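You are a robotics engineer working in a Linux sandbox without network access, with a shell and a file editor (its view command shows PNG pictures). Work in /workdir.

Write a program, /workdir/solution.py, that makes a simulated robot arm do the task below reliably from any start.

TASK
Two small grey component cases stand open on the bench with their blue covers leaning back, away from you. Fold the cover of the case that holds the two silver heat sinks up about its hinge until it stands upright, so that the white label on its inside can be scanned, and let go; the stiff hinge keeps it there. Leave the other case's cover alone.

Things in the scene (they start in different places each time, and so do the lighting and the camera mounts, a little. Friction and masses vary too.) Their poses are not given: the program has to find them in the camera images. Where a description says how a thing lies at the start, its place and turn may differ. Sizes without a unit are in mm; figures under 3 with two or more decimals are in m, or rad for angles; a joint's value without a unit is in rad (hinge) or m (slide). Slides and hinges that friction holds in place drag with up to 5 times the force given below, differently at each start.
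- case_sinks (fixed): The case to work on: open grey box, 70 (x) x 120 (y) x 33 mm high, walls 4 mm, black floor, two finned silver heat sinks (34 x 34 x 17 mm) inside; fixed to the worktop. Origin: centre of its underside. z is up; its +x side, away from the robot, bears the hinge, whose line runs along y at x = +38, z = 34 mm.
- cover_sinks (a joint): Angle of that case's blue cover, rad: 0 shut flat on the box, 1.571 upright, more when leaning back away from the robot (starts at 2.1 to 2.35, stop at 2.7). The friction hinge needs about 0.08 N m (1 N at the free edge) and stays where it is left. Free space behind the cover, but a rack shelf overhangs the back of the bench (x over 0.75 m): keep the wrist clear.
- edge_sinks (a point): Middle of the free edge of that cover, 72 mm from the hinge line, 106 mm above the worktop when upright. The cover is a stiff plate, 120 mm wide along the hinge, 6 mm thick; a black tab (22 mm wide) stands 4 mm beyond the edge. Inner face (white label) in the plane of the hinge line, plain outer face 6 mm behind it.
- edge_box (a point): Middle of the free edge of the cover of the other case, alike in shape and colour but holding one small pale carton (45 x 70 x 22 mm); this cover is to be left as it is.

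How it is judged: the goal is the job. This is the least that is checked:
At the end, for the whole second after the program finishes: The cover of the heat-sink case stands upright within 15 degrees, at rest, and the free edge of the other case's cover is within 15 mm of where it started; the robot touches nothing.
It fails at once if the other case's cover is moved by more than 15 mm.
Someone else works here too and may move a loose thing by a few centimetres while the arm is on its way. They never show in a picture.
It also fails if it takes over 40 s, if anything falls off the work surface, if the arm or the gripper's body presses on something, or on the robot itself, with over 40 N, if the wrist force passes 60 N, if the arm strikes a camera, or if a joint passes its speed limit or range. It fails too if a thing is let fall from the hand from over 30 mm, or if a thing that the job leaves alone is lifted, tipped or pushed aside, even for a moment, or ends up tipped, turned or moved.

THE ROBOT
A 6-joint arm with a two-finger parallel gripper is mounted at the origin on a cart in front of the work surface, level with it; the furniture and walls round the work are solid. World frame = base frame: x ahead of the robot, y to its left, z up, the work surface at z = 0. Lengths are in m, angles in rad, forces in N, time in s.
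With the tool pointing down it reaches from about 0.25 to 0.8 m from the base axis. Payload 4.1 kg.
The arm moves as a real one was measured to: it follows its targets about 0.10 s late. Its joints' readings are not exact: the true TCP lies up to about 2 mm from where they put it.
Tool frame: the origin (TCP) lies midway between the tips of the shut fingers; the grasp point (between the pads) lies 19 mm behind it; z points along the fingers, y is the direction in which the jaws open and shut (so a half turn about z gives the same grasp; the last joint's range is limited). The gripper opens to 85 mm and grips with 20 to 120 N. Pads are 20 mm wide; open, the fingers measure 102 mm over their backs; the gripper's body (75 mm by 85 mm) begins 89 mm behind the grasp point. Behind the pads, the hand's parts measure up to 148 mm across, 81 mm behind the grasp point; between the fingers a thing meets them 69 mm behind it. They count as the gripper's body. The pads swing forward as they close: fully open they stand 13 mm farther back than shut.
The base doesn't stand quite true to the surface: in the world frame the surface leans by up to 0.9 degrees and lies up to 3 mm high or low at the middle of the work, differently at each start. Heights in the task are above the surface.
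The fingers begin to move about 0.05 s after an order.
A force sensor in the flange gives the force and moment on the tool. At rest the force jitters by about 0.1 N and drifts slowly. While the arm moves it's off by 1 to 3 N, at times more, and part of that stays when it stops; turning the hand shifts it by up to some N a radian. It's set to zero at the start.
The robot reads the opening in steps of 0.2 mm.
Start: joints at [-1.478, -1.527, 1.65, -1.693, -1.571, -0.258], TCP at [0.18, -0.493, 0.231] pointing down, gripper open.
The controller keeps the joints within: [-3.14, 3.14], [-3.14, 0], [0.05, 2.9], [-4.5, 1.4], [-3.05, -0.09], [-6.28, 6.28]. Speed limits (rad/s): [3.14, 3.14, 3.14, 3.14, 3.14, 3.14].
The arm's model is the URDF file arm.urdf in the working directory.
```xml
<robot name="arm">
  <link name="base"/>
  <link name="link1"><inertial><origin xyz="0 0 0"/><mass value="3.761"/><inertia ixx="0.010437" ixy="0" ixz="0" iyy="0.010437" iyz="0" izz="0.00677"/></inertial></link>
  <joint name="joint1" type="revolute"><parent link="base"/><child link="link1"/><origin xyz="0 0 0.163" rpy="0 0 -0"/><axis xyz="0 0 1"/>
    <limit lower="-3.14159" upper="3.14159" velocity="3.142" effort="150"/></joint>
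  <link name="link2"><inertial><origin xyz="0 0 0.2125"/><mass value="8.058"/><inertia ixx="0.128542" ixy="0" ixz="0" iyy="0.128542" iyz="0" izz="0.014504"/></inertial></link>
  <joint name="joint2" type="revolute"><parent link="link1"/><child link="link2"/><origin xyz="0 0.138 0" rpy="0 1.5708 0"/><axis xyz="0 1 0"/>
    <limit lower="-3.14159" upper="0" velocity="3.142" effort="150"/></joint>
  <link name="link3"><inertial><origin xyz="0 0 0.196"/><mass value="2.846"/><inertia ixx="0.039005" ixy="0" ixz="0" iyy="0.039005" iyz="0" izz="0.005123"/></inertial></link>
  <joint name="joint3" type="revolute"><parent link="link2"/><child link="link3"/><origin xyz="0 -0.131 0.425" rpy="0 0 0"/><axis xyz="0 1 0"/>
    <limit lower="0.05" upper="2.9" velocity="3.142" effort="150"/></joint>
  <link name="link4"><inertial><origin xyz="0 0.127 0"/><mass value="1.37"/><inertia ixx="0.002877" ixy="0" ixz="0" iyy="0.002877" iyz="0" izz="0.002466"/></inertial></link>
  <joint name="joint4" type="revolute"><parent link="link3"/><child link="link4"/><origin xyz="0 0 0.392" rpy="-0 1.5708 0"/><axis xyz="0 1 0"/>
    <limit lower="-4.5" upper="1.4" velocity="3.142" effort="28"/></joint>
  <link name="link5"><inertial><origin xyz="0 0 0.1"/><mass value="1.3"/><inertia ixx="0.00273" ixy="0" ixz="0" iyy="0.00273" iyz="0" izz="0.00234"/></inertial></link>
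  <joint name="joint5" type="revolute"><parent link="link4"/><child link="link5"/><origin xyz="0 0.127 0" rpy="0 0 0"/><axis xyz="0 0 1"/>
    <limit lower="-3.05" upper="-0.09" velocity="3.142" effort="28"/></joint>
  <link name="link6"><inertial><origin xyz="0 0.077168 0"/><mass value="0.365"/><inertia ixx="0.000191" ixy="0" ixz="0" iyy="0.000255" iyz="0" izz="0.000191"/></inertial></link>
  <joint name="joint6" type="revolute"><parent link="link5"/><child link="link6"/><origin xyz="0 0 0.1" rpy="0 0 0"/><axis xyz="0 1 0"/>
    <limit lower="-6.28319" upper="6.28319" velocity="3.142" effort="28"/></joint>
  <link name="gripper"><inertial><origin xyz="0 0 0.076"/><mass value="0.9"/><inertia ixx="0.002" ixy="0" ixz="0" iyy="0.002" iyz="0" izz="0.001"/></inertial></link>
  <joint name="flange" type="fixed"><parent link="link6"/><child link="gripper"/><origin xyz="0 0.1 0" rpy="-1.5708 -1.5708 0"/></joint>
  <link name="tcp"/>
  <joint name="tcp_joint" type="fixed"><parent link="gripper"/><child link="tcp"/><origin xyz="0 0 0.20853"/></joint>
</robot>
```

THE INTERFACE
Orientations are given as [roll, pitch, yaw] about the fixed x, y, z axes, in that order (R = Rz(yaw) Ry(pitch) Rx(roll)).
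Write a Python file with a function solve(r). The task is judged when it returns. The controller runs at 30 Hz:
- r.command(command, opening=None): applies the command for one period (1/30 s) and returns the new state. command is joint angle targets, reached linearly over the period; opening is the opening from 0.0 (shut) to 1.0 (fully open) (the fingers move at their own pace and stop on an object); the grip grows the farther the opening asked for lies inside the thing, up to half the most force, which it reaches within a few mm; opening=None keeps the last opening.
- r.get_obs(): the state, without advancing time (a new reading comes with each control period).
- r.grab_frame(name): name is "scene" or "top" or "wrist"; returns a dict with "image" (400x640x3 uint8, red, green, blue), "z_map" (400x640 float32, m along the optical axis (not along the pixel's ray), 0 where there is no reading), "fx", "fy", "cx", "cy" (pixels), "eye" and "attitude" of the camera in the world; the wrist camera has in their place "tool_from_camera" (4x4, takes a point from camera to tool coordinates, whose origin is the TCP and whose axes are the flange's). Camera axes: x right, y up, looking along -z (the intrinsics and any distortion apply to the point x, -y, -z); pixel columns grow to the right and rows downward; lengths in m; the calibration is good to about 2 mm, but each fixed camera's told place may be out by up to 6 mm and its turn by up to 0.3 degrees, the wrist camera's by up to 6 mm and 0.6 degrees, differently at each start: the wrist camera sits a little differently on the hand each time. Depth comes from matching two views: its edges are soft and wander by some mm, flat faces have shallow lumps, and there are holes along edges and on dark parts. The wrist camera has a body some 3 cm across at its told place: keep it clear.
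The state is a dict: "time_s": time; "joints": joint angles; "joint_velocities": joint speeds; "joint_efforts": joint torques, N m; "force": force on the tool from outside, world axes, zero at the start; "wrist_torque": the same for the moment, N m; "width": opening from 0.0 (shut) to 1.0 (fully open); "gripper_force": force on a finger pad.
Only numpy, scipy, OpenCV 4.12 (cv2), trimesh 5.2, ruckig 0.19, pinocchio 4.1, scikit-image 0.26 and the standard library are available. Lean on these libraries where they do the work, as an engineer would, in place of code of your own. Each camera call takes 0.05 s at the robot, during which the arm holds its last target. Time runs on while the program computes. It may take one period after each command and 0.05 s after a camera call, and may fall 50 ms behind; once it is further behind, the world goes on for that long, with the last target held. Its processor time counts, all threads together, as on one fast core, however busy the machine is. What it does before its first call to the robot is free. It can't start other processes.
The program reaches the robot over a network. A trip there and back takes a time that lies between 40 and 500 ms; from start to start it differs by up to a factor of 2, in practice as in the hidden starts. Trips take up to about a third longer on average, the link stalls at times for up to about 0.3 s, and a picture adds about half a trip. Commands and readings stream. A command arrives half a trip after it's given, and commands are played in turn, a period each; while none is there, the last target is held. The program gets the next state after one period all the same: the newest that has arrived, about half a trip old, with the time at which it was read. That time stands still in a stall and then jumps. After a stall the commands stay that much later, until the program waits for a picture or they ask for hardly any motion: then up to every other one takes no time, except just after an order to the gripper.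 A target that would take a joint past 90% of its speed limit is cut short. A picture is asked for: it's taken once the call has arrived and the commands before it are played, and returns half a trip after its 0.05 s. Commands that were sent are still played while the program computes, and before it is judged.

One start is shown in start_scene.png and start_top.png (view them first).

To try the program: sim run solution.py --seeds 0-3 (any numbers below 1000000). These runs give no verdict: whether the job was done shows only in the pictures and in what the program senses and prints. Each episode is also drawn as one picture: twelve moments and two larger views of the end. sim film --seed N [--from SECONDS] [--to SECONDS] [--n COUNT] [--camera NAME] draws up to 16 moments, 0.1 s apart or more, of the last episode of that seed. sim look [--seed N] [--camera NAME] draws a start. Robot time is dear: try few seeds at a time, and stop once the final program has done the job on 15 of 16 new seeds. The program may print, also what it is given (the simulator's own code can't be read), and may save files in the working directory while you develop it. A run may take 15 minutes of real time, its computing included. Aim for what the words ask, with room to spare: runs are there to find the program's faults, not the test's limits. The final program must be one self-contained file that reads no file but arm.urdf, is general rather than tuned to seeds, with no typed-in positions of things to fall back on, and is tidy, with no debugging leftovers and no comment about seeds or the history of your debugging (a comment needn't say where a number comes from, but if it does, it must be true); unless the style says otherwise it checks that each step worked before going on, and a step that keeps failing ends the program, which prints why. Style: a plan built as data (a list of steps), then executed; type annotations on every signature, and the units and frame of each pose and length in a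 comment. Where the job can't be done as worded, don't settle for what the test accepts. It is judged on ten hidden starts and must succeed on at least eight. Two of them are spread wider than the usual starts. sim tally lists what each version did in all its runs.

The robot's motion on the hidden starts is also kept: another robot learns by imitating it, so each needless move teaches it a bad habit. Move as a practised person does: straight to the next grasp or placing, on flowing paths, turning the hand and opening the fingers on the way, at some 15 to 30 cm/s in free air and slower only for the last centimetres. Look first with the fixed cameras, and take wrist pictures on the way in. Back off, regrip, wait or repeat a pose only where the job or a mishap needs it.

View /workdir/start_scene.png

View /workdir/start_top.png

```bash
cd /workdir; ls -la; sim --help; nproc; python3 --version
```

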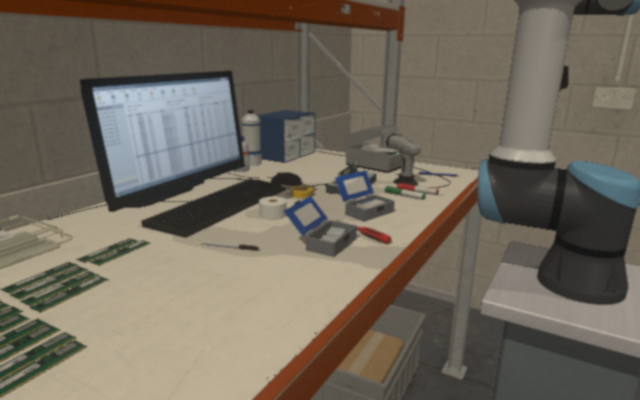

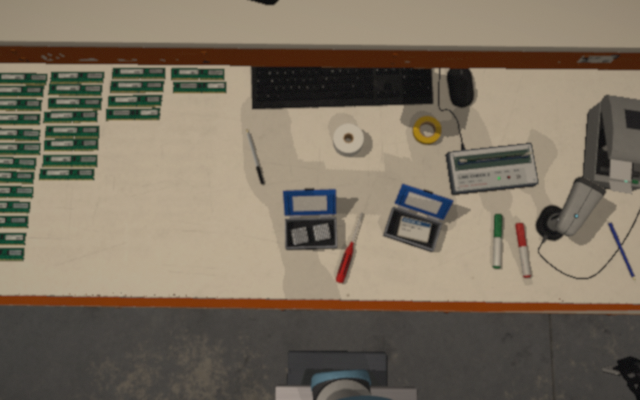

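```text
total 592
drwxr-xr-x  3 agent agent   4096 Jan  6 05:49 .
drwxr-xr-x 23 root  root    4096 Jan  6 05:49 ..
-rw-r--r--  1 agent agent   2854 Jan  1  1970 arm.urdf
drwxr-xr-x  2 agent agent   4096 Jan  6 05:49 pics
-rw-r--r--  1 agent agent 309864 Jan  1  1970 start_scene.png
-rw-r--r--  1 agent agent 278483 Jan  1  1970 start_top.png
usage: sim [-h] {run,look,film,tally} ...

positional arguments:
  {run,look,film,tally}

options:
  -h, --help            show this help message and exit
4
Python 3.13.15
```

```bash
cd /workdir; sim run --help; sim look --help; sim film --help; ls pics; for s in 1 2 3 4 5 6; do sim look --seed $s --camera top; done; sim look --seed 1 --camera wrist; ls pics
```

```text
usage: sim run [-h] [--seeds SEEDS] [--film] program

positional arguments:
  program

options:
  -h, --help     show this help message and exit
  --seeds SEEDS
  --film
usage: sim look [-h] [--seed SEED] [--camera CAMERA]

options:
  -h, --help       show this help message and exit
  --seed SEED
  --camera CAMERA
usage: sim film [-h] [--seed SEED] [--from START] [--to STOP] [--n N]
                [--camera CAMERA]

options:
  -h, --help       show this help message and exit
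  --seed SEED
  --from START
  --to STOP
  --n N
  --camera CAMERA
picture: /workdir/pics/look_1.png
picture: /workdir/pics/look_2.png
picture: /workdir/pics/look_3.png
picture: /workdir/pics/look_4.png
picture: /workdir/pics/look_5.png
picture: /workdir/pics/look_6.png
picture: /workdir/pics/look_7.png
look_1.png
look_2.png
look_3.png
look_4.png
look_5.png
look_6.png
look_7.png
```

```bash
cd /workdir; python3 -c "
import cv2,numpy as np
im=[cv2.imread(f'pics/look_{i}.png') for i in range(1,7)]
print(im[0].shape)
cv2.imwrite('m.png',np.vstack([np.hstack(im[i:i+2]) for i in (0,2,4)]))"
```

View /workdir/m.png

View /workdir/pics/look_7.png

```text
(400, 640, 3)
```

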